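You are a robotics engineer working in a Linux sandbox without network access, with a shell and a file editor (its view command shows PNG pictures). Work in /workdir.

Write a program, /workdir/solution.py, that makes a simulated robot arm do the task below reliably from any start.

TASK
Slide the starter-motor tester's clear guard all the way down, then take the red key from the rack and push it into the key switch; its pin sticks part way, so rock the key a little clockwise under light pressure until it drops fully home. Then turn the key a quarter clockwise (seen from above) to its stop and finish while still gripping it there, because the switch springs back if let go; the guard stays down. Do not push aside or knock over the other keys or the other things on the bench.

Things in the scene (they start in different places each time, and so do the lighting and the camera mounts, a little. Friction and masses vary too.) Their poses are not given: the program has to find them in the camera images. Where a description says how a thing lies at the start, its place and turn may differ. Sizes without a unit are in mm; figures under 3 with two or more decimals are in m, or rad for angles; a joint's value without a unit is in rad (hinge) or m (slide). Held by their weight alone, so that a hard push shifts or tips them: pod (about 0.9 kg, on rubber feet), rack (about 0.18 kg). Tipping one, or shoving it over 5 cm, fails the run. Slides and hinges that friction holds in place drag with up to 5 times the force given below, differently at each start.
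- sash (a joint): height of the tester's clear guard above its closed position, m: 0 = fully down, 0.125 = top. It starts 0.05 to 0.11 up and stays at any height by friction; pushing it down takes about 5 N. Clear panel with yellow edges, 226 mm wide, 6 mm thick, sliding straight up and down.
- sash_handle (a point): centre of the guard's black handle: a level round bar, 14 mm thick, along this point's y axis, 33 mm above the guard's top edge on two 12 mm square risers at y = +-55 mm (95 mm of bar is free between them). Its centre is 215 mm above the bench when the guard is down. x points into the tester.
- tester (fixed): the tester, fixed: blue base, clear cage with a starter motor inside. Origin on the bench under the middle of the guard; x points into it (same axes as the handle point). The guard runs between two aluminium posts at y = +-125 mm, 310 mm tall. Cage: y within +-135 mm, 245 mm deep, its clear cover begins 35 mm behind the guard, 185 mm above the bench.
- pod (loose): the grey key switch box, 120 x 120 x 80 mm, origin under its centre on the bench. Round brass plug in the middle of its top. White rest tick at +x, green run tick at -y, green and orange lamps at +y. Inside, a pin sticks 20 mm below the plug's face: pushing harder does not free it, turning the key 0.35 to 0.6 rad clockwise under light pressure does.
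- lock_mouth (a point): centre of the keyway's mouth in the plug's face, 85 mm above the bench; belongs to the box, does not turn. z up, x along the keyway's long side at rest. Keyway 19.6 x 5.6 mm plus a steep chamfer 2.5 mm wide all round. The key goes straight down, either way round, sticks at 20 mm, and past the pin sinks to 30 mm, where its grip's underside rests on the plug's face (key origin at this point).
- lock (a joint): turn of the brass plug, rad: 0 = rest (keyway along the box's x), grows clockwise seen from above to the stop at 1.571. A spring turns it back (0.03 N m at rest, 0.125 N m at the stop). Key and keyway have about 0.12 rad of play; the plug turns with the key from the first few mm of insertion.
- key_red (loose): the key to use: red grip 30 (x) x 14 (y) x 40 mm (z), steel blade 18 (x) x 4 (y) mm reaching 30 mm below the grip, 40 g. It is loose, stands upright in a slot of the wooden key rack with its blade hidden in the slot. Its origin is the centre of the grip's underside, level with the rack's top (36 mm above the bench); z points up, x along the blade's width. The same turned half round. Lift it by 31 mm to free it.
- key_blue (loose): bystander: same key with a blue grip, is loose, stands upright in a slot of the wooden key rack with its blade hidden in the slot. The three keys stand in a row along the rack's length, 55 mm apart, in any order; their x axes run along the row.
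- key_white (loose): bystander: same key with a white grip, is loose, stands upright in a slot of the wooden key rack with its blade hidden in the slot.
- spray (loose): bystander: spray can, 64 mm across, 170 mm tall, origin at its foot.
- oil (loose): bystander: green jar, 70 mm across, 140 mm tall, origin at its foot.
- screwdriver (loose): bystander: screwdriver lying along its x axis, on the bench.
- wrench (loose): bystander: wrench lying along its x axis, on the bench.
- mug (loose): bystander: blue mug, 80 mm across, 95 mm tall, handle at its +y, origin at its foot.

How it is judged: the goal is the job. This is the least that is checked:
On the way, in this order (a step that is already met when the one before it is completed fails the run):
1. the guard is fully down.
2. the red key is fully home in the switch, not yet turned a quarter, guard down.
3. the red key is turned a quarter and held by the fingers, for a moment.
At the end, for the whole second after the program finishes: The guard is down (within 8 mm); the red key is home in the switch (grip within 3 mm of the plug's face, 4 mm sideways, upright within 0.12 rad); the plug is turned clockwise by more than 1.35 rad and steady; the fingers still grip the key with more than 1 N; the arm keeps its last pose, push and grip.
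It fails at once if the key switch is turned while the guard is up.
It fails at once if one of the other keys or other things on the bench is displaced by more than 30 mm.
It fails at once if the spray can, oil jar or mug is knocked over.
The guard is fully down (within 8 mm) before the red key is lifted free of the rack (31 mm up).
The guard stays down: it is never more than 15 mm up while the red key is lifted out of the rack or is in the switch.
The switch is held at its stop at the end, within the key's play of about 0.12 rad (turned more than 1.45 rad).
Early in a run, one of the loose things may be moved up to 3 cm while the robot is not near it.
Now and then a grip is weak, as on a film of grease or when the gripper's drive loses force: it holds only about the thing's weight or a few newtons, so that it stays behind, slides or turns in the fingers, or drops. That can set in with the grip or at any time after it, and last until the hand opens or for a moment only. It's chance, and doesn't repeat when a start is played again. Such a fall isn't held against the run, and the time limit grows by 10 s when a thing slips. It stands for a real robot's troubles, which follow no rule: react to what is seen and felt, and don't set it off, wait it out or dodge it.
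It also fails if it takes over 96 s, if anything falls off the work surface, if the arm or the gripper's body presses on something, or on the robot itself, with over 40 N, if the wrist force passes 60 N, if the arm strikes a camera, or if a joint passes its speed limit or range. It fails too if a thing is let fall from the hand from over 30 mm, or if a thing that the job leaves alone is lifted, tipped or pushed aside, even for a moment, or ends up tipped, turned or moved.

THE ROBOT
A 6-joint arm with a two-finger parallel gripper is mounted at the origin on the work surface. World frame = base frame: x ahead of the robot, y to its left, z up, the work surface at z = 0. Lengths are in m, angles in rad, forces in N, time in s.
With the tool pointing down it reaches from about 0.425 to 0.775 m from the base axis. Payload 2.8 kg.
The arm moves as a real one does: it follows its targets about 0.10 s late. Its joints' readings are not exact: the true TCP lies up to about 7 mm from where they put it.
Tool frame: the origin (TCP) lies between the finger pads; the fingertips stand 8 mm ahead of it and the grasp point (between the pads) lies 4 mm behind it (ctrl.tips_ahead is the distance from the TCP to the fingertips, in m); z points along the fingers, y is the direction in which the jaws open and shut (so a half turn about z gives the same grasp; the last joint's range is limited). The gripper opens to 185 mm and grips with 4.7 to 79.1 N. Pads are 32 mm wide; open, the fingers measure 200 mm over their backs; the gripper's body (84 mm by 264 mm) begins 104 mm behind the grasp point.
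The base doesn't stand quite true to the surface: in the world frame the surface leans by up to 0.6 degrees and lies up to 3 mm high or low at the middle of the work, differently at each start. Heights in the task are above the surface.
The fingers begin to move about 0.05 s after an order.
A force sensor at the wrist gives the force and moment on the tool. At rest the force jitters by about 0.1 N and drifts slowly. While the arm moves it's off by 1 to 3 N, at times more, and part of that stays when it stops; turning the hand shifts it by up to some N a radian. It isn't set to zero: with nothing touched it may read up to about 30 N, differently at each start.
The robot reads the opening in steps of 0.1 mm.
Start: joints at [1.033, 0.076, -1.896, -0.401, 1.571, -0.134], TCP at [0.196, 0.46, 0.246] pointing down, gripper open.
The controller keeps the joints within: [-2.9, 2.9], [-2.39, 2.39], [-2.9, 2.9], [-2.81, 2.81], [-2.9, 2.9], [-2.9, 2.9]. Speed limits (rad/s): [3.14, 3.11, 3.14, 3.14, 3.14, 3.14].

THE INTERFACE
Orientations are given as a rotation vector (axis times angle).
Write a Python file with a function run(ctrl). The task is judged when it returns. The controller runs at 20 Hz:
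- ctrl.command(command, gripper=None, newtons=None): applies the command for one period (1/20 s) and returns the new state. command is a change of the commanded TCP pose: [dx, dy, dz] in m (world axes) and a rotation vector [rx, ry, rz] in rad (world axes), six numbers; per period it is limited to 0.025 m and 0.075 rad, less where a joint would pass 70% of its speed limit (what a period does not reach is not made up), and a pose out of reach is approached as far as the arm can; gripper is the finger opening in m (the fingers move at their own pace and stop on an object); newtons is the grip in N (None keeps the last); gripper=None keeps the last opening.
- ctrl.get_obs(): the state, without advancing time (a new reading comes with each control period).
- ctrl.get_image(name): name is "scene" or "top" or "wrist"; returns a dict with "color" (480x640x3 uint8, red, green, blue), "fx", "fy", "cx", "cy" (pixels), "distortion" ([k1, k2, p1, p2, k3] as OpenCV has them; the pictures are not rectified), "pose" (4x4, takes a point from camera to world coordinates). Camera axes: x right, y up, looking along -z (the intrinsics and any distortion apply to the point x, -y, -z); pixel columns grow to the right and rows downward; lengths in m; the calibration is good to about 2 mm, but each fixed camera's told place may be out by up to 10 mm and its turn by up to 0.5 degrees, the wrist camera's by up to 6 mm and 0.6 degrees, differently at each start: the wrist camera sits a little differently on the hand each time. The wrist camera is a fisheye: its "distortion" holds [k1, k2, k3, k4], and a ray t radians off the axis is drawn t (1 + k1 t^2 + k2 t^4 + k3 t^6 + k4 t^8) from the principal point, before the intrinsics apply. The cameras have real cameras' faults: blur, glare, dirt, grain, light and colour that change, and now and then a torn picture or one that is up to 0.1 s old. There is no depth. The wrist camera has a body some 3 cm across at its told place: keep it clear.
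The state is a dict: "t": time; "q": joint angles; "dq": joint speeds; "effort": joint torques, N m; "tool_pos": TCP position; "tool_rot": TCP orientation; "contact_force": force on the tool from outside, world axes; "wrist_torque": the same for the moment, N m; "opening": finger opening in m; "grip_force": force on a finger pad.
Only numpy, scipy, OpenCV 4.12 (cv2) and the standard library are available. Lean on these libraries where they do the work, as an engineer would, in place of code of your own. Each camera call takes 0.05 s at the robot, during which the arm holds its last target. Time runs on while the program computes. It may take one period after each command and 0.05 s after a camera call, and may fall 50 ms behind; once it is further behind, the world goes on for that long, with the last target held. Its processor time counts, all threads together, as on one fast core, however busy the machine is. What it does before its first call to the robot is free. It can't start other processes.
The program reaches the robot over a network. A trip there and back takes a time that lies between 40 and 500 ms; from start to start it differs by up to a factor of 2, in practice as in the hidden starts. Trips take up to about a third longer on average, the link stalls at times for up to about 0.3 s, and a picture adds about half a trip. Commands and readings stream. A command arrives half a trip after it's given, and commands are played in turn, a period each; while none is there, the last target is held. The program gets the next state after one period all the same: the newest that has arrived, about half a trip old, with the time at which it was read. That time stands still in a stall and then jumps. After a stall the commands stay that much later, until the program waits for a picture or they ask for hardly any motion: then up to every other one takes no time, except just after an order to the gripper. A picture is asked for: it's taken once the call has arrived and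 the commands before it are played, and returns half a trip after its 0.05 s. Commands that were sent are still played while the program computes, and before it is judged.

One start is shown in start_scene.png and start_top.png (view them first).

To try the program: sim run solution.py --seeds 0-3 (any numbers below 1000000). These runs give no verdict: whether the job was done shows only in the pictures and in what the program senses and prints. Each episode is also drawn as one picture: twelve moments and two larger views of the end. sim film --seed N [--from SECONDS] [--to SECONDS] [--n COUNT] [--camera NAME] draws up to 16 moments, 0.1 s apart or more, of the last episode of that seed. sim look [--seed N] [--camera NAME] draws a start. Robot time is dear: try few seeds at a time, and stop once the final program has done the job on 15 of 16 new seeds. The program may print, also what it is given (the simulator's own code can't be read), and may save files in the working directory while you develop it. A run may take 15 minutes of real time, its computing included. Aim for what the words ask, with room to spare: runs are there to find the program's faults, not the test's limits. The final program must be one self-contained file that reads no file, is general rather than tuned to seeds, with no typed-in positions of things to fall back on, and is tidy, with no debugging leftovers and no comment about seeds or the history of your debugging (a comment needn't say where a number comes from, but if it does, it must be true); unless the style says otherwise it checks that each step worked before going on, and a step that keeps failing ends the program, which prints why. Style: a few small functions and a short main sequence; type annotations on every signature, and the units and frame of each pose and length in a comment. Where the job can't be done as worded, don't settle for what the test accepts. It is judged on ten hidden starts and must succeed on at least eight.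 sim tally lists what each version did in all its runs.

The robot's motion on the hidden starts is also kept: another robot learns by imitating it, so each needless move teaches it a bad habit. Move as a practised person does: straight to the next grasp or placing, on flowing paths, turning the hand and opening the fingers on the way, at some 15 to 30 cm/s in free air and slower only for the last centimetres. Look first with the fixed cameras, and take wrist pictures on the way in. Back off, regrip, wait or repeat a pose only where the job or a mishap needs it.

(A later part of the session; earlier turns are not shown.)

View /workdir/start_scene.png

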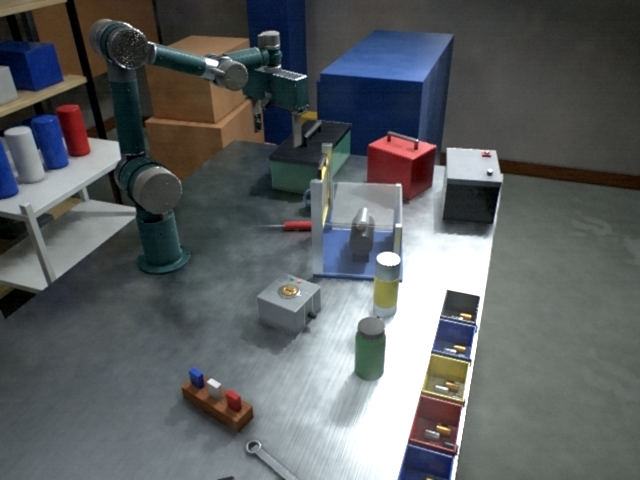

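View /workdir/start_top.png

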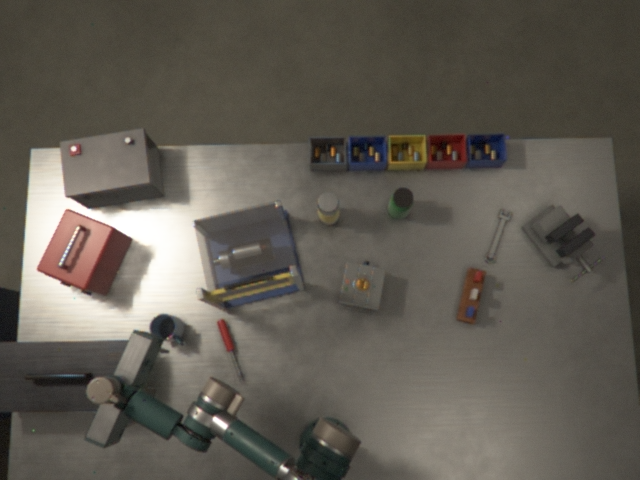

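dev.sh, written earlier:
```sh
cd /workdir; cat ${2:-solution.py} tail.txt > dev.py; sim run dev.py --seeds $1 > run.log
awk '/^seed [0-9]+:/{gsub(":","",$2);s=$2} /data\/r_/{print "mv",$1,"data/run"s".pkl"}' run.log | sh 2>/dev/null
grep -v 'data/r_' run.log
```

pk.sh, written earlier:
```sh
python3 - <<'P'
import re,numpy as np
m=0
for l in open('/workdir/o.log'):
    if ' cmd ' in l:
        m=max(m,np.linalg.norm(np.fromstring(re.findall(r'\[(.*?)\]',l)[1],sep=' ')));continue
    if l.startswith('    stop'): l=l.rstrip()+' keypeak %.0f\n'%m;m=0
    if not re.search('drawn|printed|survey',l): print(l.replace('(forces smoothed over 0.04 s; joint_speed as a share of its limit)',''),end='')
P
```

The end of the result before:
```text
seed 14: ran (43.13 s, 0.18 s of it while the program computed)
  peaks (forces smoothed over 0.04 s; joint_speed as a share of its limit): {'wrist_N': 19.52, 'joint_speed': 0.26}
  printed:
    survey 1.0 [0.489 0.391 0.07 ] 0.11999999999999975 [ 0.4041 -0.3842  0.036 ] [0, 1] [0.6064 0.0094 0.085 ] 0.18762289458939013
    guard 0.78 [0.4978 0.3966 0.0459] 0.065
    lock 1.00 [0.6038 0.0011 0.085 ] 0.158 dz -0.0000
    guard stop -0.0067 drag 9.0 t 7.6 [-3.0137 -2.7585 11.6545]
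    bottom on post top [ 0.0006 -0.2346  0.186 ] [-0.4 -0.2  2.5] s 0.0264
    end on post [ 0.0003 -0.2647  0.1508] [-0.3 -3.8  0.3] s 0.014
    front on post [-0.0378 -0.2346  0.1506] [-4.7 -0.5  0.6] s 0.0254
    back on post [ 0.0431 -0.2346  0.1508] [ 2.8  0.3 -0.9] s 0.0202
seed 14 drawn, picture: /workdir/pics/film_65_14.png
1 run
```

```bash
cd /workdir && cat -n solution.py | sed -n 1,380p
```

```bash
cd /workdir && cat -n solution.py | sed -n 380,800p; cat dev.sh pk.sh tail.txt ed.py
```

```text
     1	"""Close the tester's guard, put the red key into the key switch, and hold it turned.
     2	
     3	Poses are 4x4 matrices in metres, in the world frame unless a comment says otherwise.
     4	Angles are in radians and forces in newtons. Things are found by fitting the outlines
     5	of their coloured parts: roughly in the fixed cameras, then exactly in the wrist camera.
     6	"""
     7	from __future__ import annotations
     8	
     9	from itertools import product
    10	from typing import Any, Callable, NamedTuple, Sequence
    11	
    12	import cv2
    13	import numpy as np
    14	from scipy.interpolate import BSpline
    15	from scipy.spatial.transform import Rotation
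    16	
    17	Array = np.ndarray
    18	Span = tuple[float, float]
    19	
    20	
    21	class StepFailed(Exception):
    22	    """A step's check did not pass."""
    23	
    24	
    25	def require(ok: bool, why: str) -> None:
    26	    if not ok:
    27	        raise StepFailed(why)
    28	
    29	
    30	# ---------------------------------------------------------------- geometry
    31	
    32	def pose(xyz: Sequence[float] = (0, 0, 0), yaw: float = 0.0, pitch: float = 0.0) -> Array:
    33	    """Pose at xyz (m), turned by yaw about z and then by pitch about its own y."""
    34	    return rigid(xyz, Rotation.from_euler("ZY", [yaw, pitch]).as_rotvec())
    35	
    36	
    37	def rigid(xyz: Sequence[float], rotvec: Sequence[float]) -> Array:
    38	    """Pose at xyz (m) with this rotation vector."""
    39	    out = np.eye(4)
    40	    out[:3, :3], out[:3, 3] = Rotation.from_rotvec(rotvec).as_matrix(), xyz
    41	    return out
    42	
    43	
    44	def raised(frame: Array, height: float) -> Array:
    45	    """The pose moved straight up by height (m)."""
    46	    return pose((0, 0, height)) @ frame
    47	
    48	
    49	def apply(frame: Array, points: Array) -> Array:
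    50	    """Points (m) taken from the frame into its parent."""
    51	    return points @ frame[:3, :3].T + frame[:3, 3]
    52	
    53	
    54	def yaw_of(frame: Array) -> float:
    55	    return float(np.arctan2(frame[1, 0], frame[0, 0]))
    56	
    57	
    58	def turn_between(start: Array, end: Array) -> Array:
    59	    """Rotation vector (world axes) that takes one pose's orientation to the other's."""
    60	    return Rotation.from_matrix(end[:3, :3] @ start[:3, :3].T).as_rotvec()
    61	
    62	
    63	def outward(frame: Array) -> Array:
    64	    """The pose or its half turn about z, whichever has x pointing away from the robot."""
    65	    return frame if frame[:2, 0] @ frame[:2, 3] > 0 else frame @ pose(yaw=np.pi)
    66	
    67	
    68	def box(x: Span, y: Span, z: Span) -> Array:
    69	    """Corners (m) of the box with these spans (mm)."""
    70	    return np.array(list(product(x, y, z))) / 1000
    71	
    72	
    73	def disc(x: float, y: float, z: float, radius: float) -> Array:
    74	    """Rim (m) of the level disc with this centre and radius (mm)."""
    75	    angle = np.linspace(0, 2 * np.pi, 20, endpoint=False)
    76	    return np.c_[x + radius * np.cos(angle), y + radius * np.sin(angle), z + 0 * angle] / 1000
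    77	
    78	
    79	# ---------------------------------------------------------------- what things look like
    80	
    81	class Part(NamedTuple):
    82	    corners: Array  # of a convex body; m, in its thing's frame
    83	    shade: str  # the shade of View in which it stands out
    84	    crisp: Callable[[Array], Array] | None = None  # picks the outline points to trust
    85	
    86	
    87	# Guard frame: the tester's frame, raised with the guard.
    88	GUARD = ([Part(box((-5, 5), (-113, 113), z), "yellow") for z in ((14, 26), (170, 182))]
    89	         + [Part(box((-5, 5), y, (14, 182)), "yellow", lambda p: abs(p[:, 1]) < 0.108)  # the posts mirror the outer edges
    90	            for y in ((-113, -103), (103, 113))])
    91	HANDLE = [Part(box((-5, 5), (-61, 61), (210, 220)), "dark")] + [
    92	    Part(box((-6, 6), (y - 6, y + 6), (176, 221)), "dark") for y in (-55, 55)]
    93	# Points (m, tester frame) along the posts' corners and the cage's upper side edges.
    94	TESTER_EDGES = np.vstack([box((-15, 15), (y - 10, y + 10), (z, z + 10)) for y in (-125, 125) for z in range(140, 310, 40)]
    95	                         + [box((x, x + 20), (-135, 135), (185, 185)) for x in range(25, 245, 40)])
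    96	HANDLE_TOP = 0.222  # m above the bench, guard down
    97	# Rack frame: centre of its top, x along the row.
    98	RACK = [Part(box((-83, 83), (-25, 25), (-36, 0)), "orange")]
    99	RACK_TOP = 0.036  # m above the bench
   100	SLOTS = [pose((x, 0, 0)) for x in (-0.055, 0, 0.055)]  # rack frame
   101	# Key frame: centre of the grip's underside, x along the blade's width.
   102	GRIP = box((-14.4, 14.4), (-7, 7), (0.5, 39.5))  # as it shows, with its rounded edges
   103	BLADE, PIN_DEPTH = 0.030, 0.020  # m
   104	# Lock frame: the keyway's mouth, x along the keyway at rest (the marks are for x towards the white tick).
   105	PLUG = [Part(disc(0, 0, 0, 20), "warm")]
   106	MARKS = [Part(disc(0, 47, -2, 5.5), "warm"), Part(disc(-22, 47, -2, 5.5), "green"),
   107	         Part(box((-1.5, 1.5), (-37, -31), (-5, -4)), "green")]
   108	LID = [Part(box((-59.5, 59.5), (-59.5, 59.5), (-5, -5)), "edge")]
   109	LOCK_TOP = 0.085  # m above the bench
   110	# Tool frame.
   111	BODY = box((-42, 42), (-132, 132), (-240, -108))
   112	BODY_IN_VIEW = box((-21, 21), (-135, 135), (-165, -126))  # covers what the body hides from the wrist camera
   113	CAMERA = box((60, 100), (-40, 0), (-222, -182))
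   114	DOWN = rigid((0, 0, 0), (np.pi, 0, 0))  # the tool pointing down, camera towards +x
   115	
   116	
   117	def pads(opening: float) -> list[Part]:
   118	    """The black pads' faces (tool frame) at this opening (m); their tip and far edges are crisp."""
   119	    return [Part(box((-15.5, 15.5), (y, y), (-58, 4.5)), "dark", lambda p: (p[:, 0] < 0.013) & (p[:, 2] > -0.05))
   120	            for y in (opening * 500, -opening * 500)]
   121	
   122	
   123	def fingers(opening: float) -> list[Array]:
   124	    """Corners of both tapered fingers (m, tool frame) at this opening (m)."""
   125	    y = opening * 500
   126	    one = np.vstack([box((-16, 16), (y, y + 7.5), (8, 8)), box((-16, 16), (y, y + 13), (-115, -115))])
   127	    return [one, one * [1, -1, 1]]
   128	
   129	
   130	# ---------------------------------------------------------------- vision
   131	
   132	def outline(corners: Array, eye: Array, spacing: float) -> tuple[Array, Array]:
   133	    """Points on a convex body's silhouette seen from eye, and its outward normals (m, any one frame)."""
   134	    rays = corners - eye
   135	    axis = rays.mean(0) / np.linalg.norm(rays.mean(0))
   136	    flat = rays / (rays @ axis)[:, None] @ np.linalg.svd(axis[None])[2][1:].T
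   137	    start = corners[cv2.convexHull((1000 * flat).astype(np.float32), returnPoints=False)[:, 0]]
   138	    along = np.roll(start, -1, 0) - start
   139	    normals = np.cross(along, start - eye)
   140	    normals /= np.linalg.norm(normals, axis=1, keepdims=True)
   141	    normals *= np.sign(np.sum(normals * (start - corners.mean(0)), 1, keepdims=True))
   142	    ends = np.r_[0, np.cumsum(np.linalg.norm(np.cross(along, axis), axis=1))]
   143	    count = max(12, int(ends[-1] / spacing))
   144	    edge, share = np.divmod(np.interp((np.arange(count) + 0.5) / count, ends / ends[-1], np.arange(len(ends))), 1)
   145	    edge = edge.astype(int)
   146	    return start[edge] + share[:, None] * along[edge], normals[edge]
   147	
   148	
   149	class View:
   150	    """One picture as maps of shades that depend little on the light, read at world points."""
   151	
   152	    def __init__(self, image: dict[str, Any]) -> None:
   153	        self.image, self.pose = image, image["pose"]  # pose of the camera
   154	        rgb = cv2.GaussianBlur(image["color"].astype(np.float32), (0, 0), 0.6)
   155	        some = rgb[::8, ::8].reshape(-1, 3) + 1
   156	        some = some[some.mean(1) >= np.percentile(some.mean(1), 40)]
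   157	        tint = np.median(some / some.mean(1, keepdims=True), 0)
   158	        r, g, b = (channel / gain for channel, gain in zip(cv2.split(rgb), tint))
   159	        level = np.maximum(np.maximum(r, g), b) + 6 + 0.1 * some.mean()
   160	        dark = cv2.blur(g, (25, 25)) - g
   161	        dark /= 6 * cv2.blur(abs(dark), (25, 25)) + 30
   162	        self.shades = {"yellow": (np.minimum(r, g) - b - np.maximum(r - g, 0) / 2) / level,
   163	                       "warm": (r - b) / level, "orange": (r - g) / level, "red": (r - g - abs(g - b)) / level,
   164	                       "green": (g - np.maximum(r, b)) / level, "blue": (b - np.maximum(r, g)) / level,
   165	                       "dark": dark, "edge": dark}
   166	        self.hidden = np.zeros_like(level)  # NaN where the hand is in the way
   167	
   168	    def project(self, points: Array) -> Array:
   169	        """Pixels of world points (m)."""
   170	        axes = (self.pose[:3, :3] * [1, -1, -1]).astype(np.float32)
   171	        x, y, z = axes.T @ (points.reshape(-1, 3) - self.pose[:3, 3]).astype(np.float32).T
   172	        k = np.asarray(self.image["distortion"], np.float32)
   173	        if len(k) == 4:
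   174	            r = np.sqrt(x * x + y * y) + 1e-9
   175	            t = np.arctan2(r, z)
   176	            gain = t / r * (1 + t * t * np.polyval(k[::-1], t * t))
   177	            u, v = gain * x, gain * y
   178	        else:
   179	            x, y = x / z, y / z
   180	            rr = x * x + y * y
   181	            gain = 1 + rr * (k[0] + rr * (k[1] + rr * k[4]))
   182	            u = gain * x + 2 * k[2] * x * y + k[3] * (rr + 2 * x * x)
   183	            v = gain * y + 2 * k[3] * x * y + k[2] * (rr + 2 * y * y)
   184	        pixels = np.stack([self.image["fx"] * u + self.image["cx"], self.image["fy"] * v + self.image["cy"]], -1)
   185	        return pixels.reshape(*points.shape[:-1], 2).astype(np.float32)
   186	
   187	    def sample(self, shade: str, points: Array) -> Array:
   188	        """The shade at a table of world points (m); NaN where they cannot be seen."""
   189	        pixels = self.project(points)
   190	        return (cv2.remap(self.shades[shade], pixels, None, cv2.INTER_LINEAR)
   191	                + cv2.remap(self.hidden, pixels, None, cv2.INTER_NEAREST, borderValue=np.nan))
   192	
   193	    def hide(self, corners: Array) -> None:
   194	        """Ignore whatever lies behind the convex body with these world corners (m)."""
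   195	        rim, normals = outline(corners, self.pose[:3, 3], 0.003)
   196	        cv2.fillPoly(self.hidden, [np.round(self.project(rim + 0.0005 * normals)).astype(np.int32)], np.nan)
   197	
   198	    def rim(self, part: Part, frame: Array, spacing: float) -> tuple[Array, Array]:
   199	        """The part's trusted outline points and normals (m, thing's frame) with the thing at frame."""
   200	        points, normals = outline(part.corners, apply(np.linalg.inv(frame), self.pose[:3, 3]), spacing)
   201	        keep = part.crisp(points) if part.crisp else slice(None)
   202	        return points[keep], normals[keep]
   203	
   204	
   205	def search(view: View, parts: list[Part], guess: Array, shift: float, turns: Sequence[float] = (0,),
   206	           lifts: Sequence[float] = (0,), step: float = 0.006) -> tuple[float, Array]:
   207	    """Best contrast (up to 1) and its pose, on a grid within shift (m) of guess, with these turns and lifts (m)."""
   208	    steps = np.arange(-round(shift / step), round(shift / step) + 1) * step
   209	    shifts = np.array(list(product(steps, steps, lifts)), np.float32)
   210	    turned = guess[:3, :3] @ Rotation.from_rotvec(np.outer(turns, (0, 0, 1))).as_matrix()
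   211	    score = np.zeros(len(turns) * len(shifts))
   212	    for part in parts:
   213	        points, normals = view.rim(part, guess, 4 * step)
   214	        sides = []
   215	        for offset in (-min(step, 0.004), 1.2 * step):
   216	            ring = ((points + offset * normals) @ turned.transpose(0, 2, 1) + guess[:3, 3]).astype(np.float32)
   217	            sides.append(view.sample(part.shade, (ring[:, None] + shifts[:, None]).reshape(len(score), -1, 3)))
   218	        score += np.nan_to_num(np.tanh(5 * (sides[0] - sides[1]))).mean(1) / len(parts)
   219	    turn, place = divmod(int(score.argmax()), len(shifts))
   220	    return float(score.max()), pose(shifts[place]) @ guess @ pose(yaw=turns[turn])
   221	
   222	
   223	def edges(view: View, part: Part, frame: Array, reach: float) -> Array:
   224	    """Rows of [effect of a shift, effect of a turn, offset (m), weight] for edges within reach (m) of the outline."""
   225	    points, normals = view.rim(part, frame, 0.002 if np.ptp(part.corners, axis=0).max() < 0.1 else 0.005)
   226	    half = round(reach / 0.00025)
   227	    offsets = np.arange(-half - 4, half + 5) * 0.00025
   228	    profile = view.sample(part.shade, apply(frame, points[:, None] + offsets[:, None] * normals[:, None]))
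   229	    drop, offsets = profile[:, :-8] - profile[:, 8:], offsets[4:-4]
   230	    seen = np.isfinite(drop[:, half - 2:half + 3]).all(1)
   231	    drop = np.nan_to_num(abs(drop) if part.shade == "edge" else drop) * np.exp(-0.3 * (offsets / reach) ** 2)
   232	    peak, at = drop.max(1, keepdims=True), offsets[drop.argmax(1), None]
   233	    crest = np.maximum(drop - 0.6 * peak, 0) * (abs(offsets - at) < 0.002)
   234	    found = crest @ offsets / (crest.sum(1) + 1e-9)
   235	    return np.c_[normals, np.cross(points, normals), found, np.clip(peak[:, 0] / 0.06, 0, 1)][seen]
   236	
   237	
   238	def fit(views: list[View], parts: list[Part], guess: Array, slack: Sequence[float],
   239	        reaches: Sequence[float] = (0.007, 0.004, 0.002, 0.002)) -> tuple[float, Array]:
   240	    """Share of the visible outline that matches, and the pose that fits the edges best.
   241	
   242	    slack is how far the guess may be out along (m) and about its own x, y and z.
   243	    """
   244	    frame, moved = guess, np.zeros(6)
   245	    for reach in reaches:
   246	        rows = np.vstack([edges(view, part, frame, reach) for view in views for part in parts])
   247	        if len(rows) < 10:
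   248	            return 0.0, guess
   249	        effect, found, weight, change = rows[:, :6] * slack, rows[:, 6], rows[:, 7], np.zeros(6)
   250	        for _ in range(6):
   251	            trust = weight / (1 + (3 * (effect @ change - found) / reach) ** 2) / 0.0015
   252	            change = np.linalg.lstsq(np.vstack([effect * trust[:, None], np.eye(6)]), np.r_[found * trust, -moved])[0]
   253	        moved += change
   254	        frame = frame @ rigid(*np.split(change * slack, 2))
   255	    return float(np.mean(weight * (abs(effect @ change - found) < reach / 2))), frame
   256	
   257	
   258	CELL = 0.008  # m
   259	BENCH = np.stack(np.meshgrid(np.arange(0.1, 0.95, CELL), np.arange(-0.85, 0.85, CELL), indexing="ij"), -1)  # world x, y
   260	IN_REACH = abs(np.linalg.norm(BENCH, axis=-1) - 0.59) < 0.22
   261	
   262	
   263	def patches(view: View, shade: str, height: float, size: Span, count: int) -> list[Array]:
   264	    """Poses of the level patches of this shade and size (m) that stand out most, at height (m), within reach."""
   265	    plan = np.nan_to_num(np.clip(view.sample(shade, np.dstack([BENCH, np.full(IN_REACH.shape, height)])), 0, 0.2))
   266	    half = int(size[0] / 2 / CELL) + 4
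   267	    u, v = np.mgrid[-half:half + 1, -half:half + 1] * CELL
   268	    yaws, scores = np.arange(16) * np.pi / 16, []
   269	    for c, s in zip(np.cos(yaws), np.sin(yaws)):
   270	        gap = np.maximum(abs(c * u + s * v) - size[0] / 2, abs(c * v - s * u) - size[1] / 2) / CELL
   271	        inner = np.clip(0.5 - gap, 0, 1)
   272	        outer = np.clip(3.5 - gap, 0, 1) - inner
   273	        scores.append(cv2.filter2D(plan, -1, inner / inner.sum() - outer / outer.sum()))
   274	    best, best_yaw, found = np.max(scores, 0) * IN_REACH, yaws[np.argmax(scores, 0)], []
   275	    for _ in range(count):
   276	        cell = np.unravel_index(best.argmax(), best.shape)
   277	        found.append(outward(pose((*BENCH[cell], height), best_yaw[cell])))
   278	        best[np.linalg.norm(BENCH - BENCH[cell], axis=-1) < 0.06] = 0
   279	    return found
   280	
   281	
   282	def slot_shades(view: View, rack: Array, shade: str) -> Array:
   283	    """How strongly the key in each slot shows the shade."""
   284	    cores = np.array([apply(rack @ slot, box((-8, 8), (-3, 3), (22, 38))) for slot in SLOTS])
   285	    return np.nan_to_num(view.sample(shade, cores)).mean(1)
   286	
   287	
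   288	def spot_guard(view: View, guess: Array) -> tuple[float, Array]:
   289	    """Score and rough pose of the guard near guess."""
   290	    return search(view, GUARD, guess, 0.04, (-0.12, 0, 0.12), (-0.02, 0, 0.02), 0.01)
   291	
   292	
   293	def spot_rack(view: View, guess: Array) -> tuple[float, Array]:
   294	    """Score and rough pose of the rack near guess."""
   295	    score, rack = search(view, RACK, guess, 0.032, (-0.1, 0, 0.1), step=0.008)
   296	    rack = fit([view], RACK, rack, (0.02, 0.02, 0, 0, 0, 0.2), (0.012, 0.006))[1]
   297	    return score + sum(np.ptp(slot_shades(view, rack, shade)) for shade in ("red", "blue")) / 2, rack
   298	
   299	
   300	def spot_lock(view: View, guess: Array) -> tuple[float, Array]:
   301	    """Score and rough pose of the lock near guess."""
   302	    score, lock = search(view, PLUG, guess, 0.054)
   303	    lock = fit([view], PLUG, lock, (0.02, 0.02, 0, 0, 0, 0), (0.008, 0.005))[1]
   304	    marks, lock = search(view, MARKS, lock, 0, np.arange(90) * np.pi / 45)
   305	    return score / 2 + marks, lock
   306	
   307	
   308	def likeliest(spot: Callable[[View, Array], tuple[float, Array]], views: list[View], guesses: list[Array],
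   309	              name: str) -> list[Array]:
   310	    """The thing's pose in each view, for the guess that the views together support best."""
   311	    scores, poses = zip(*max(([spot(view, guess) for view in views] for guess in guesses),
   312	                             key=lambda found: sum(score for score, _ in found)))
   313	    require(sum(scores) > 0.5, f"the {name} is not to be seen")
   314	    return list(poses)
   315	
   316	
   317	# ---------------------------------------------------------------- the arm
   318	
   319	PERIOD = 0.05  # s
   320	SPEED, ACCELERATION, TURN_RATE = 0.28, 0.6, 1.2  # m/s, m/s^2, rad/s in free air
   321	SENSOR_BACK = 0.26  # m from the TCP back to the force sensor
   322	
   323	
   324	class Arm:
   325	    """The robot, with its commanded TCP pose (target) and what is known of its sensors' errors."""
   326	
   327	    def __init__(self, ctrl: Any) -> None:
   328	        self.ctrl, self.obs = ctrl, ctrl.get_obs()
   329	        self.target = self.tool
   330	        self.fresh = True  # False while the link stalls
   331	        self.drift = 0.0  # m the TCP moved sideways between the last two readings
   332	        self.opening, self.newtons = None, None  # orders to the gripper: m, N
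   333	        self.mount = np.eye(4)  # true wrist camera pose in the told camera's frame
   334	        self.mount_match = 0.0
   335	        self.trim = np.zeros(3)  # m, world: makes up for the joints' friction
   336	        self.tare()
   337	
   338	    @property
   339	    def tool(self) -> Array:
   340	        """The TCP pose as read."""
   341	        return rigid(self.obs["tool_pos"], self.obs["tool_rot"])
   342	
   343	    @property
   344	    def force(self) -> Array:
   345	        """Force on the tool since the last tare, world axes."""
   346	        return self.obs["contact_force"] - self.zero[0]
   347	
   348	    def twist_about(self, point: Array) -> float:
   349	        """Anticlockwise moment (N m) on the tool since the last tare, about the vertical through a world point (m)."""
   350	        sensor = apply(self.tool, np.array([0, 0, -SENSOR_BACK]))
   351	        return float((self.obs["wrist_torque"] - self.zero[1] + np.cross(sensor - point, self.force))[2])
   352	
   353	    def tare(self) -> None:
   354	        self.zero = self.obs["contact_force"].copy(), self.obs["wrist_torque"].copy()
   355	
   356	    def step(self, goal: Array) -> None:
   357	        """Command one period's motion towards the TCP pose."""
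   358	        move, turn = goal[:3, 3] - self.target[:3, 3], turn_between(self.target, goal)
   359	        share = 1 / max(1, np.linalg.norm(move) / 0.02, np.linalg.norm(turn) / 0.07)
   360	        before = self.obs
   361	        self.obs = self.ctrl.command(share * np.r_[move, turn], gripper=self.opening, newtons=self.newtons)
   362	        self.fresh = self.obs["t"] > before["t"]
   363	        self.drift = float(np.linalg.norm((self.obs["tool_pos"] - before["tool_pos"])[:2]))
   364	        self.target = self.toward(self.target, share * move, share * turn)
   365	
   366	    @staticmethod
   367	    def toward(start: Array, move: Array, turn: Array) -> Array:
   368	        """The pose after a move (m) and a turn on the spot, both in world axes."""
   369	        out = rigid(start[:3, 3] + move, turn)
   370	        out[:3, :3] = out[:3, :3] @ start[:3, :3]
   371	        return out
   372	
   373	    def centre(self, goal: Array) -> None:
   374	        """Step to a TCP pose on a vertical path, trimming away the sideways error that is read."""
   375	        error = goal[:2, 3] - self.obs["tool_pos"][:2]
   376	        if self.fresh and self.drift < 0.0005:
   377	            self.trim[:2] = np.clip(self.trim[:2] + 0.1 * (error - np.clip(error, -0.0003, 0.0003)), -0.003, 0.003)
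   378	        self.step(pose(self.trim) @ goal)
   379	
   380	    def comply(self, goal: Array) -> None:
```

```text
   380	    def comply(self, goal: Array) -> None:
   381	        """Step to a TCP pose, giving way a little to sideways force."""
   382	        push = self.force[:2] - np.clip(self.force[:2], -1, 1)
   383	        self.trim[:2] = np.clip(self.trim[:2] + self.fresh * 2e-5 * push, -0.006, 0.006)
   384	        self.step(pose(self.trim) @ goal)
   385	
   386	    def glide(self, goal: Array, via: Sequence[Array] = (), speed: float = SPEED, end_speed: float = 0.0,
   387	              turning: Span = (0, 1), ramp: float = 0.25, stop: Callable[[], bool] = lambda: False) -> bool:
   388	        """Move to the TCP pose on a curve guided by world points (m), turning over that share of the way.
   389	
   390	        Returns False if stop() cut the move short.
   391	        """
   392	        start, turn = self.target, turn_between(self.target, goal)
   393	        guide = np.array([start[:3, 3], *via, goal[:3, 3]])
   394	        degree = min(2, len(guide) - 1)
   395	        knots = np.r_[np.zeros(degree), np.linspace(0, 1, len(guide) - degree + 1), np.ones(degree)]
   396	        curve = BSpline(knots, guide, degree)(np.linspace(0, 1, 200))
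   397	        arc = np.r_[0, np.cumsum(np.linalg.norm(np.diff(curve, axis=0), axis=1) + 1e-8)]
   398	        length, done, pace = arc[-1], 0.0, 0.0
   399	        speed = min(speed, TURN_RATE * length * (turning[1] - turning[0]) / (1.5 * np.linalg.norm(turn) + 1e-9))
   400	        self.trim[:] = 0
   401	        while done < length:
   402	            braking = np.sqrt(end_speed ** 2 + 1.4 * ACCELERATION * (length - done))
   403	            pace = min(speed, pace + min(ACCELERATION, speed / ramp) * PERIOD, braking)
   404	            done = min(length, done + pace * PERIOD)
   405	            u = np.clip((done / length - turning[0]) / (turning[1] - turning[0]), 0, 1)
   406	            place = np.array([np.interp(done, arc, axis) for axis in curve.T])
   407	            self.step(self.toward(start, place - start[:3, 3], u * u * (3 - 2 * u) * turn))
   408	            if stop():
   409	                return False
   410	        return True
   411	
   412	    def wait(self, seconds: float, until: Callable[[], bool] = lambda: False) -> bool:
   413	        """Hold the pose for this long or until the condition is met; returns whether it was."""
   414	        for _ in range(round(seconds / PERIOD)):
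   415	            self.step(self.target)
   416	            if until():
   417	                return True
   418	        return False
   419	
   420	    def look(self, settle: float = 0.2) -> View:
   421	        """A wrist picture with the hand masked out, taken after settling for this long (s)."""
   422	        self.wait(settle)
   423	        view = View(self.ctrl.get_image("wrist"))
   424	        self.obs = self.ctrl.get_obs()
   425	        if self.mount_match < 0.85 and self.obs["opening"] > 0.034:
   426	            self.calibrate(view)
   427	        view.pose = view.pose @ self.mount
   428	        for corners in (BODY_IN_VIEW, *fingers(self.obs["opening"])):
   429	            view.hide(apply(self.tool, corners))
   430	        return view
   431	
   432	    def calibrate(self, view: View) -> None:
   433	        """Find how the wrist camera really sits on the hand, from where it sees the open pads."""
   434	        parts = pads(self.obs["opening"])
   435	        rough = search(view, parts, self.tool, 0.0075, lifts=np.arange(-3, 4) * 0.0025, step=0.0025)[1]
   436	        wide = self.obs["opening"] > 0.1
   437	        guess = rough if wide else view.pose @ np.linalg.inv(self.mount) @ np.linalg.inv(view.pose) @ self.tool
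   438	        match, seen = fit([view], parts, guess, (0.004, 0.004, 0.004, 0, 0, 0.006), (0.005, 0.003, 0.002))
   439	        if match > self.mount_match:
   440	            self.mount, self.mount_match = np.linalg.inv(view.pose) @ self.tool @ np.linalg.inv(seen) @ view.pose, match
   441	
   442	
   443	# ---------------------------------------------------------------- the job
   444	
   445	GRIP_FORCE = 40.0
   446	OVER_POSTS = 0.355  # m, TCP height at which the fingers pass over the tester
   447	ROCK_TURN = 0.85  # of the hand: frees the pin at its stiffest, with the key's play taken up
   448	STOP_TURN = np.pi / 2 + 0.12  # of the hand: the plug's stop, with the key's play taken up
   449	
   450	
   451	class Grasp(NamedTuple):
   452	    tool: Array  # TCP pose in the key's frame
   453	    width: float  # m of key between the pads
   454	
   455	
   456	class Bench(NamedTuple):
   457	    guard: Array  # pose of the guard frame
   458	    rack: Array  # pose of the rack frame
   459	    slots: list[int]  # indices of the red and the blue key's slots
   460	    lock: Array  # pose of the lock frame
   461	    first_view: View  # wrist picture from the start pose
   462	
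   463	
   464	def attempt(step: Callable[[], Any], tries: int = 3) -> Any:
   465	    """The step's result, repeating it while its checks fail."""
   466	    for _ in range(tries - 1):
   467	        try:
   468	            return step()
   469	        except StepFailed as why:
   470	            print(f"trying again: {why}")
   471	    return step()
   472	
   473	
   474	def survey(arm: Arm) -> Bench:
   475	    """Roughly where things are, seen before the arm moves."""
   476	    top, scene = (View(arm.ctrl.get_image(name)) for name in ("top", "scene"))
   477	    wrist = arm.look(0)
   478	    guesses = [outward(pose((*bar[:2, 3], 0.08), yaw_of(bar) + np.pi / 2))
   479	               for bar in patches(top, "yellow", 0.24, (0.226, 0.03), 4)]
   480	    guards = likeliest(spot_guard, [top, wrist], guesses, "guard")
   481	    racks = likeliest(spot_rack, [top, scene], patches(top, "orange", RACK_TOP, (0.17, 0.05), 4), "key rack")
   482	    locks = likeliest(spot_lock, [top, scene], patches(top, "warm", LOCK_TOP, (0.034, 0.034), 6), "key switch")
   483	    slots = [int(np.argmax(slot_shades(top, racks[0], shade) + slot_shades(scene, racks[1], shade)))
   484	             for shade in ("red", "blue")]
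   485	    guard = pose((guards[0][:3, 3] + guards[1][:3, 3]) / 2, yaw_of(guards[0]))
   486	    print("survey", arm.mount_match, guard[:3, 3], yaw_of(guard), racks[0][:3, 3], slots, locks[0][:3, 3], yaw_of(locks[0]))  #D
   487	    return Bench(guard, racks[0], slots, outward(locks[0]), wrist)
   488	
   489	
   490	def find_lock(view: View, guess: Array) -> tuple[float, Array]:
   491	    """How well the lock matches, and its exact pose."""
   492	    lock = fit([view], PLUG + MARKS + LID, spot_lock(view, guess)[1], (0.005, 0.005, 0.0005, 0, 0, 0.05))[1]
   493	    match, lock = fit([view], PLUG + MARKS[:2], lock, (0.002, 0.002, 0, 0, 0, 0), (0.003, 0.002))
   494	    print("lock %.2f" % match, lock[:3, 3], "%.3f" % yaw_of(lock), "dz %.4f" % (lock - guess)[2, 3])  #D
   495	    return match, outward(lock)
   496	
   497	
   498	def with_lock_seen(bench: Bench, view: View) -> Bench:
   499	    """The bench with the lock's pose renewed, if this wrist picture shows it well."""
   500	    match, lock = find_lock(view, bench.lock)
   501	    return bench._replace(lock=lock) if match > 0.8 else bench
   502	
   503	
   504	def reach_guard(arm: Arm, bench: Bench) -> Bench:
   505	    """Move above the handle and see from there exactly where the guard is, and the lock if it shows."""
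   506	    hover = pose((*bench.guard[:2, 3], 0.36), yaw_of(bench.guard)) @ DOWN
   507	    half_way = np.r_[(arm.target[:2, 3] + hover[:2, 3]) / 2, 0.37]
   508	    arm.opening = 0.04
   509	    arm.glide(hover, [half_way])
   510	    view = arm.look(0.15)
   511	    guard = search(view, GUARD + HANDLE, bench.guard, 0.042, (-0.1, 0, 0.1), (-0.024, -0.012, 0, 0.012, 0.024), 0.007)[1]
   512	    guard = fit([view, bench.first_view], GUARD + HANDLE, guard, (0.01, 0.01, 0.02, 0, 0, 0.1), (0.012, 0.008, 0.005))[1]
   513	    match, guard = fit([view], GUARD + HANDLE, guard, (0.003, 0.003, 0, 0, 0, 0.03), (0.004,))
   514	    print("guard %.2f" % match, guard[:3, 3], "%.3f" % yaw_of(guard))  #D
   515	    require(match > 0.3, "the guard is not under the hand")
   516	    return with_lock_seen(bench._replace(guard=guard), view)
   517	
   518	
   519	def push_guard(arm: Arm, guard: Array) -> None:
   520	    """Push the handle down with the fingertips until the guard's stop is felt."""
   521	    shut = pose((*guard[:2, 3], HANDLE_TOP + arm.ctrl.tips_ahead), yaw_of(guard)) @ DOWN
   522	    drags = []  # push needed just above the stop's zone, where any guard is sliding
   523	
   524	    def height() -> float:
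   525	        return arm.obs["tool_pos"][2] - shut[2, 3]
   526	
   527	    def stopped() -> bool:
   528	        if 0.012 < height() < 0.03:
   529	            drags.append(arm.force[2])
   530	        drag = np.median(drags) if drags else 0
   531	        limit = drag + 2.5 if drag > 3 and height() < 0.012 else 30
   532	        return bool(arm.force[2] > limit or np.linalg.norm(arm.force) > 42)
   533	
   534	    arm.tare()
   535	    touch = np.clip(guard[2, 3] + 0.02, 0.07, 0.115)  # m above shut
   536	    via = [raised(shut, touch + above)[:3, 3] for above in (0.012, -0.01)]
   537	    arm.glide(raised(shut, 0.005), via, 0.1, 0.012, (0, 0.2), stop=stopped)
   538	    goal = arm.target
   539	    while not stopped() and height() > -0.018:
   540	        creep = np.clip(1.5 * (height() - 0.002), 0.0045, 0.012) * (1 if arm.force[2] < 15 else 0.7)  # m/s
   541	        goal = raised(goal, -arm.fresh * creep * PERIOD)
   542	        arm.comply(goal)
   543	    down = -0.018 < height() < 0.013
   544	    print("guard stop %.4f drag %.1f t %.1f" % (height(), np.median(drags), arm.obs["t"]), arm.force)  #D
   545	    arm.step(raised(arm.target, 0.008))
   546	    if not down:
   547	        arm.glide(raised(shut, 0.13))
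   548	        raise StepFailed("the guard's stop was not felt where it should be")
   549	
   550	
   551	def grasp_with(across: bool, lean: float) -> Grasp:
   552	    """The key held by its flat faces, or across its width, with the hand leaning towards its camera."""
   553	    height = 0.021 + 0.010 * abs(np.sin(lean))  # m, TCP above the grip's underside
   554	    return Grasp(pose((0, 0, height), across * np.pi / 2, lean) @ DOWN, 0.030 if across else 0.014)
   555	
   556	
   557	def clearance(grasp: Grasp, bench: Bench) -> float:
   558	    """Least distance (m) from the gripper's body and camera to the tester while the key is turned."""
   559	    points = apply(raised(bench.guard, -bench.guard[2, 3]), TESTER_EDGES)
   560	    local = np.vstack([apply(np.linalg.inv(bench.lock @ pose(yaw=-turn) @ grasp.tool), points)
   561	                       for turn in np.linspace(0, STOP_TURN, 14)])
   562	    gaps = np.vstack([np.maximum(body.min(0) - local, local - body.max(0)) for body in (BODY, CAMERA)])
   563	    return float((np.linalg.norm(np.maximum(gaps, 0), axis=1) + np.minimum(gaps.max(1), 0)).min())
   564	
   565	
   566	def plan_grasp(arm: Arm, bench: Bench) -> tuple[Bench, Grasp]:
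   567	    """The plainest grasp that clears the tester; where room is tight, the box is looked at on the way over it."""
   568	    options = [grasp_with(across, -lean if across else lean)
   569	               for lean in (0, 0.2, 0.35, 0.5, 0.65, 0.8) for across in (False, True)]
   570	    if clearance(options[0], bench) > 0.045:
   571	        return bench, options[0]
   572	    place = bench.lock[:2, 3] + 0.2 * (bench.rack - bench.lock)[:2, 3]
   573	    here, yaw = arm.target[:3, 3], (yaw_of(bench.guard) + yaw_of(bench.rack)) / 2
   574	    arm.glide(pose((*place, 0.34), yaw) @ DOWN, [np.r_[here[:2], OVER_POSTS], np.r_[(here[:2] + place) / 2, OVER_POSTS]],
   575	              turning=(0.3, 1))
   576	    bench = with_lock_seen(bench, arm.look(0.15))
   577	    print("clear", np.array([clearance(g, bench) for g in options]).round(3))  #D
   578	    return bench, max(options, key=lambda grasp: min(clearance(grasp, bench), 0.009))
   579	
   580	
   581	def find_key(view: View, bench: Bench) -> Array:
   582	    """Exact pose of the red key, in the rack that may have been nudged since the survey."""
   583	    red, blue = bench.slots
   584	    parts = RACK + [Part(apply(SLOTS[red], GRIP), "red"), Part(apply(SLOTS[blue], GRIP), "blue")]
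   585	    rack = search(view, parts, bench.rack, 0.056, (-0.2, -0.1, 0, 0.1, 0.2), step=0.007)[1]
   586	    rack = search(view, parts, rack, 0.009, (-0.06, -0.03, 0, 0.03, 0.06), step=0.003)[1]
   587	    rack = fit([view], parts, rack, (0.005, 0.005, 0.003, 0, 0, 0.05), (0.005, 0.003, 0.002))[1]
   588	    match, key = fit([view], [Part(GRIP, "red")], rack @ SLOTS[red], (0.002, 0.002, 0, 0, 0, 0), (0.003, 0.002))
   589	    redness = slot_shades(view, rack, "red")
   590	    print("key %.2f" % match, rack[:3, 3], "%.3f" % yaw_of(rack), redness, (np.linalg.inv(rack) @ key)[:3, 3])  #D
   591	    require(match > 0.4 and redness[red] > 0.08 and redness.argmax() == red, "the red key is not in the rack")
   592	    return key
   593	
   594	
   595	def reach_key(arm: Arm, bench: Bench, grasp: Grasp) -> Array:
   596	    """Move above the red key, over the tester's post if coming from the guard; returns the key's pose."""
   597	    hover = raised(bench.rack @ SLOTS[bench.slots[0]] @ grasp.tool, 0.065)
   598	    here, there = arm.target[:3, 3], hover[:3, 3]
   599	    via = [there + (0, 0, 0.08)] if here[2] > there[2] + 0.08 else []
   600	    if np.linalg.norm(here[:2] - bench.guard[:2, 3]) < 0.05:
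   601	        via = [np.r_[here[:2], OVER_POSTS], np.r_[(here[:2] + there[:2]) / 2, OVER_POSTS], *via]
   602	    arm.opening = grasp.width / 2 + 0.032
   603	    arm.glide(hover, via, turning=(0.15, 0.95))
   604	    return find_key(arm.look(), bench)
   605	
   606	
   607	def holding(arm: Arm, grasp: Grasp) -> bool:
   608	    """Whether the fingers squeeze something as wide as the key."""
   609	    return abs(arm.obs["opening"] - grasp.width) < 0.0015 and arm.obs["grip_force"] > 0.6 * GRIP_FORCE
   610	
   611	
   612	def empty(arm: Arm, grasp: Grasp) -> bool:
   613	    """Whether the key has left the fingers."""
   614	    return arm.obs["opening"] < grasp.width - 0.004
   615	
   616	
   617	def release(arm: Arm, grasp: Grasp) -> None:
   618	    arm.opening = grasp.width + 0.012
   619	    arm.wait(1.0, lambda: arm.obs["opening"] > grasp.width + 0.008)
   620	
   621	
   622	def grip(arm: Arm, key: Array, grasp: Grasp) -> Grasp:
   623	    """Close the fingers on the key at this pose; returns the grasp as it came out."""
   624	    arm.opening, arm.newtons = 0.0, GRIP_FORCE
   625	    if not arm.wait(1.0, lambda: holding(arm, grasp)):
   626	        print("weak", arm.obs["opening"], arm.obs["grip_force"])  #D
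   627	        release(arm, grasp)
   628	        raise StepFailed("the grip on the key is poor")
   629	    offset = (np.linalg.inv(key @ grasp.tool) @ arm.tool)[:3, 3]
   630	    print("grip t %.1f" % arm.obs["t"], offset)  #D
   631	    return grasp._replace(tool=grasp.tool @ pose(offset * (1, 0, 1)))
   632	
   633	
   634	def take_key(arm: Arm, key: Array, grasp: Grasp) -> Grasp:
   635	    """Come down around the standing key and grip it."""
   636	    goal = key @ grasp.tool
   637	    arm.glide(raised(goal, 0.012), [raised(goal, 0.038)[:3, 3]], 0.12, 0.05, (0, 0.5))
   638	    for share in np.linspace(0.9, 0, 10):
   639	        arm.centre(raised(goal, 0.012 * share ** 2))
   640	    return grip(arm, key, grasp)
   641	
   642	
   643	def held_key(grasp: Grasp) -> list[Part]:
   644	    """The key's grip in the tool frame; the edges that run from pad to pad are crisp."""
   645	    corners = apply(np.linalg.inv(grasp.tool), GRIP)
   646	    return [Part(corners, shade, lambda p: abs(p[:, 1]) < grasp.width / 2 - 0.001) for shade in ("red", "dark")]
   647	
   648	
   649	def see_grasp(arm: Arm, view: View, grasp: Grasp) -> tuple[Grasp, bool]:
   650	    """The grasp as the wrist picture shows it, and whether the key has slid or tilted in the fingers."""
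   651	    parts = held_key(grasp)
   652	    near = fit([view], parts, arm.tool, (0.001, 0, 0.002, 0, 0, 0), (0.003, 0.002))[1]
   653	    tries = [(*search(view, parts, arm.tool @ pose(pitch=tilt), 0, lifts=np.arange(-11, 3) * 0.002, step=0.0012), tilt)
   654	             for tilt in np.arange(-7, 8) * 0.05]
   655	    contrast, far, tilt = max(tries, key=lambda found: found[0] - 0.5 * abs(found[2]))
   656	    far = fit([view], parts, far, (0.0003, 0, 0.003, 0, 0.04, 0), (0.002, 0.002))[1]
   657	    gain = contrast - search(view, parts, arm.tool, 0, step=0.0012)[0]
   658	    slipped = gain > 0.2 and (abs(far - arm.tool)[2, 3] > 0.005 or abs(tilt) > 0.07)
   659	    for f in (near, far): c = np.linalg.inv(arm.tool) @ f; print("held", c[:3, 3], "%.3f" % Rotation.from_matrix(c[:3, :3]).as_rotvec()[1], end=" ")  #D
   660	    print("contrast %.2f gain %.2f" % (contrast, gain))  #D
   661	    return grasp._replace(tool=grasp.tool @ np.linalg.inv(far if slipped else near) @ arm.tool), slipped
   662	
   663	
   664	def lock_hover(lock: Array, grasp: Grasp) -> Array:
   665	    """TCP pose with the key above the keyway and to its side, so that it does not hide the plug."""
   666	    hover = raised(lock @ grasp.tool, BLADE + 0.024)
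   667	    hover[:2, 3] = apply(hover, np.array([-0.012, 0.042, 0]))[:2]
   668	    return hover
   669	
   670	
   671	def carry_key(arm: Arm, lock: Array, grasp: Grasp) -> None:
   672	    """Draw the key straight out of the rack and bring it to the lock; a grip that fails in the slot is given up."""
   673	    start, hover = arm.target, lock_hover(lock, grasp)
   674	    here = start[:3, 3]
   675	
   676	    def weak_in_slot() -> bool:
   677	        return not holding(arm, grasp) and arm.target[2, 3] - here[2] < BLADE - 0.003
   678	
   679	    via = [here + (0, 0, 0.04), here + (0, 0, 0.05), np.r_[here[:2], hover[2, 3] + 0.01]]
   680	    if arm.glide(hover, via, 0.22, turning=(0.3, 1), ramp=0.6, stop=lambda: weak_in_slot() or empty(arm, grasp)):
   681	        return
   682	    if weak_in_slot():
   683	        arm.glide(start, speed=0.08)
   684	        release(arm, grasp)
   685	    raise StepFailed("the key slipped in the fingers")
   686	
   687	
   688	def fetch_key(arm: Arm, bench: Bench, plan: Grasp) -> tuple[Array, Grasp]:
   689	    """Take the red key to the lock; returns the lock's exact pose and the grasp."""
   690	    key = reach_key(arm, bench, plan)
   691	    grasp = take_key(arm, key, plan)
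   692	    guess = raised(bench.lock, key[2, 3] - RACK_TOP + LOCK_TOP - bench.lock[2, 3])
   693	    carry_key(arm, guess, grasp)
   694	    return guess, grasp
   695	
   696	
   697	class Keyway:
   698	    """Works the held key along and about the keyway's axis."""
   699	
   700	    def __init__(self, arm: Arm, lock: Array, grasp: Grasp, plan: Grasp) -> None:
   701	        self.arm, self.lock, self.grasp, self.plan = arm, lock, grasp, plan
   702	        self.depth, self.turn = 0.0, 0.0  # commanded: m of blade below the mouth, and clockwise turn
   703	        self.rate = 1.0 if abs(plan.tool[2, 2]) > 0.999 else 0.5  # rad/s; a leaning hand swings the whole arm round
   704	        self.slipped = self.rocked = self.home = False
   705	
   706	    def goal(self) -> Array:
   707	        """The commanded TCP pose."""
   708	        return self.lock @ pose((0, 0, BLADE - self.depth), -self.turn) @ self.grasp.tool
   709	
   710	    def reached(self) -> tuple[float, float]:
   711	        """Depth (m) and turn as the arm reads them."""
   712	        key = np.linalg.inv(self.lock) @ self.arm.tool @ np.linalg.inv(self.grasp.tool)
   713	        if DEBUG: print("  %.2f cmd %.1f %.2f" % (self.arm.obs["t"], self.depth * 1000, self.turn), ((key[:3, 3] - (0, 0, BLADE)) * 1000).round(1), "%.3f" % -yaw_of(key), self.arm.force.round(1), "%.3f %.4f %.0f" % (self.arm.twist_about(self.lock[:3, 3]), self.arm.obs["opening"], self.arm.obs["grip_force"]))  #D
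   714	        return BLADE - key[2, 3], -yaw_of(key)
   715	
   716	    def press(self, floor: float, pressure: float) -> bool:
   717	        """Feed the depth for one period towards this pressure, slowly near floor (m); returns whether it is on."""
   718	        force = self.arm.force[2]
   719	        if force < pressure:
   720	            wary = force > 3.5 or self.slipped
   721	            speed = np.clip(5 * (floor - self.depth), 0.003, 0.007 if wary else 0.018)  # m/s
   722	        else:
   723	            speed = np.clip(0.001 * (pressure + 10 - force), -0.012, 0)
   724	        self.depth += self.arm.fresh * speed * PERIOD
   725	        return bool(force >= pressure)
   726	
   727	    def aim(self) -> None:
   728	        """Find the lock and the held key in one wrist picture."""
   729	        view = self.arm.look()
   730	        require(not empty(self.arm, self.grasp), "the key has dropped")
   731	        self.grasp, slipped = see_grasp(self.arm, view, self.grasp)
   732	        self.slipped |= slipped
   733	        view.hide(apply(self.arm.tool @ np.linalg.inv(self.grasp.tool), GRIP))
   734	        match, lock = find_lock(view, self.lock)
   735	        require(match > 0.5, "the key switch is not where it was")
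   736	        self.lock = lock
   737	
   738	    def enter(self) -> None:
   739	        """Bring the blade over the keyway and feed it in until it is well inside."""
   740	        attempt(self.aim)
   741	        self.depth = -0.012
   742	        self.arm.tare()
   743	        self.arm.glide(self.goal(), [raised(self.goal(), 0.008)[:3, 3]], 0.12, 0.018)
   744	        for _ in range(round(6 / PERIOD)):
   745	            depth = self.reached()[0]
   746	            if depth > 0.010:
   747	                return
   748	            self.press(PIN_DEPTH, 6)
   749	            (self.arm.centre if depth < 0 else self.arm.comply)(self.goal())
   750	        self.arm.glide(lock_hover(self.lock, self.grasp), [raised(self.arm.target, 0.04)[:3, 3]], 0.12)
   751	        raise StepFailed("the key does not go into the keyway")
   752	
   753	    def check_grip(self) -> None:
   754	        require(holding(self.arm, self.grasp) and not self.slipped, "the grip on the key has failed")
   755	        require(np.linalg.norm(self.arm.force) < 40, "the hand runs into something")
   756	
   757	    def feel_floor(self, floor: float) -> float:
   758	        """Feed the key on until it rests on something near floor (m); returns that depth (m)."""
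   759	        for _ in range(round(6 / PERIOD)):
   760	            depth = self.reached()[0]
   761	            self.check_grip()
   762	            require(depth < floor + 0.008, "the key slides in the fingers")
   763	            if self.press(floor, 3 if depth > floor - 0.004 else 6) and depth > floor - 0.008:
   764	                print("pin %.4f t %.1f" % (depth, self.arm.obs["t"]), self.arm.force, self.arm.trim)  #D
   765	                return depth
   766	            self.arm.comply(self.goal())
   767	        raise StepFailed("the key jams in the keyway")
   768	
   769	    def rock(self, pin: float) -> None:
   770	        """Turn a little under light pressure until the key has dropped from the pin (m deep) to its seat.
   771	
   772	        A key that was rocked before a regrip may have dropped already; then a full rock does not move it.
   773	        """
   774	        seat, may_be_home, waited = pin + BLADE - PIN_DEPTH, self.rocked, 0
   775	        for _ in range(round(8 / PERIOD)):
   776	            depth, turn = self.reached()
   777	            self.rocked |= self.turn > 0.2
   778	            self.check_grip()
   779	            require(depth < seat + 0.002, "the key slides in the fingers")
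   780	            dropping = depth > pin + 0.001
   781	            pressed = self.press(seat + 0.0005 if dropping else pin, 8 if waited else 4.5)
   782	            if pressed and depth > seat - 0.001 or waited > 15 and may_be_home and depth < pin + 0.002:
   783	                print("seat %.4f turn %.2f t %.1f" % (depth, self.turn, self.arm.obs["t"]), self.arm.force)  #D
   784	                return
   785	            if pressed:
   786	                self.turn = min(ROCK_TURN, self.turn + 0.6 * self.rate * PERIOD)
   787	                waited += turn > ROCK_TURN - 0.02
   788	            require(waited < 25, "the key does not drop past the pin")
   789	            self.arm.step(pose(self.arm.trim) @ self.goal())
   790	        raise StepFailed("the key does not reach its seat")
   791	
   792	    def turn_to_stop(self) -> None:
   793	        """Turn on until the stop is felt, or certainly reached, and check the grip there."""
   794	        rate, twists, lowest = 0.0, [], self.depth + 0.005
   795	        while self.turn < STOP_TURN + 0.08:
   796	            self.check_grip()
   797	            rate = min(rate + 4 * self.rate * PERIOD, np.clip(4 * (STOP_TURN - self.turn), 0.12, self.rate))  # rad/s
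   798	            self.turn += rate * PERIOD * (self.arm.fresh or rate > 0.2)
   799	            self.press(0, 3)
   800	            self.depth = min(self.depth, lowest)
cd /workdir; cat ${2:-solution.py} tail.txt > dev.py; sim run dev.py --seeds $1 > run.log
awk '/^seed [0-9]+:/{gsub(":","",$2);s=$2} /data\/r_/{print "mv",$1,"data/run"s".pkl"}' run.log | sh 2>/dev/null
grep -v 'data/r_' run.log
python3 - <<'P'
import re,numpy as np
m=0
for l in open('/workdir/o.log'):
    if ' cmd ' in l:
        m=max(m,np.linalg.norm(np.fromstring(re.findall(r'\[(.*?)\]',l)[1],sep=' ')));continue
    if l.startswith('    stop'): l=l.rstrip()+' keypeak %.0f\n'%m;m=0
    if not re.search('drawn|printed|survey',l): print(l.replace('(forces smoothed over 0.04 s; joint_speed as a share of its limit)',''),end='')
P


_run = run
def run(ctrl):
    import pickle, time, os
    class P:
        tips_ahead = ctrl.tips_ahead
        log, pics = [], []
        def get_obs(s): return ctrl.get_obs()
        def get_image(s, n):
            v = ctrl.get_image(n); s.pics.append((n, v, ctrl.get_obs(), len(s.log))); return v
        def command(s, c, gripper=None, newtons=None):
            o = ctrl.command(c, gripper=gripper, newtons=newtons); s.log.append((np.array(c), gripper, o)); return o
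    p = P(); name = '/workdir/data/r_%d.pkl' % time.time_ns(); print(name)
    try: _run(p)
    finally: pickle.dump((p.log, p.pics), open(name, 'wb'))
s=open('solution.py').read()
def rep(a,b):
    global s
    assert a in s,a
    s=s.replace(a,b)
def cut(a,b,new):
    global s
    i=s.index(a);j=s.index(b,i);s=s[:i]+new+s[j:]
def save(): open('solution.py','w').write(s)
```

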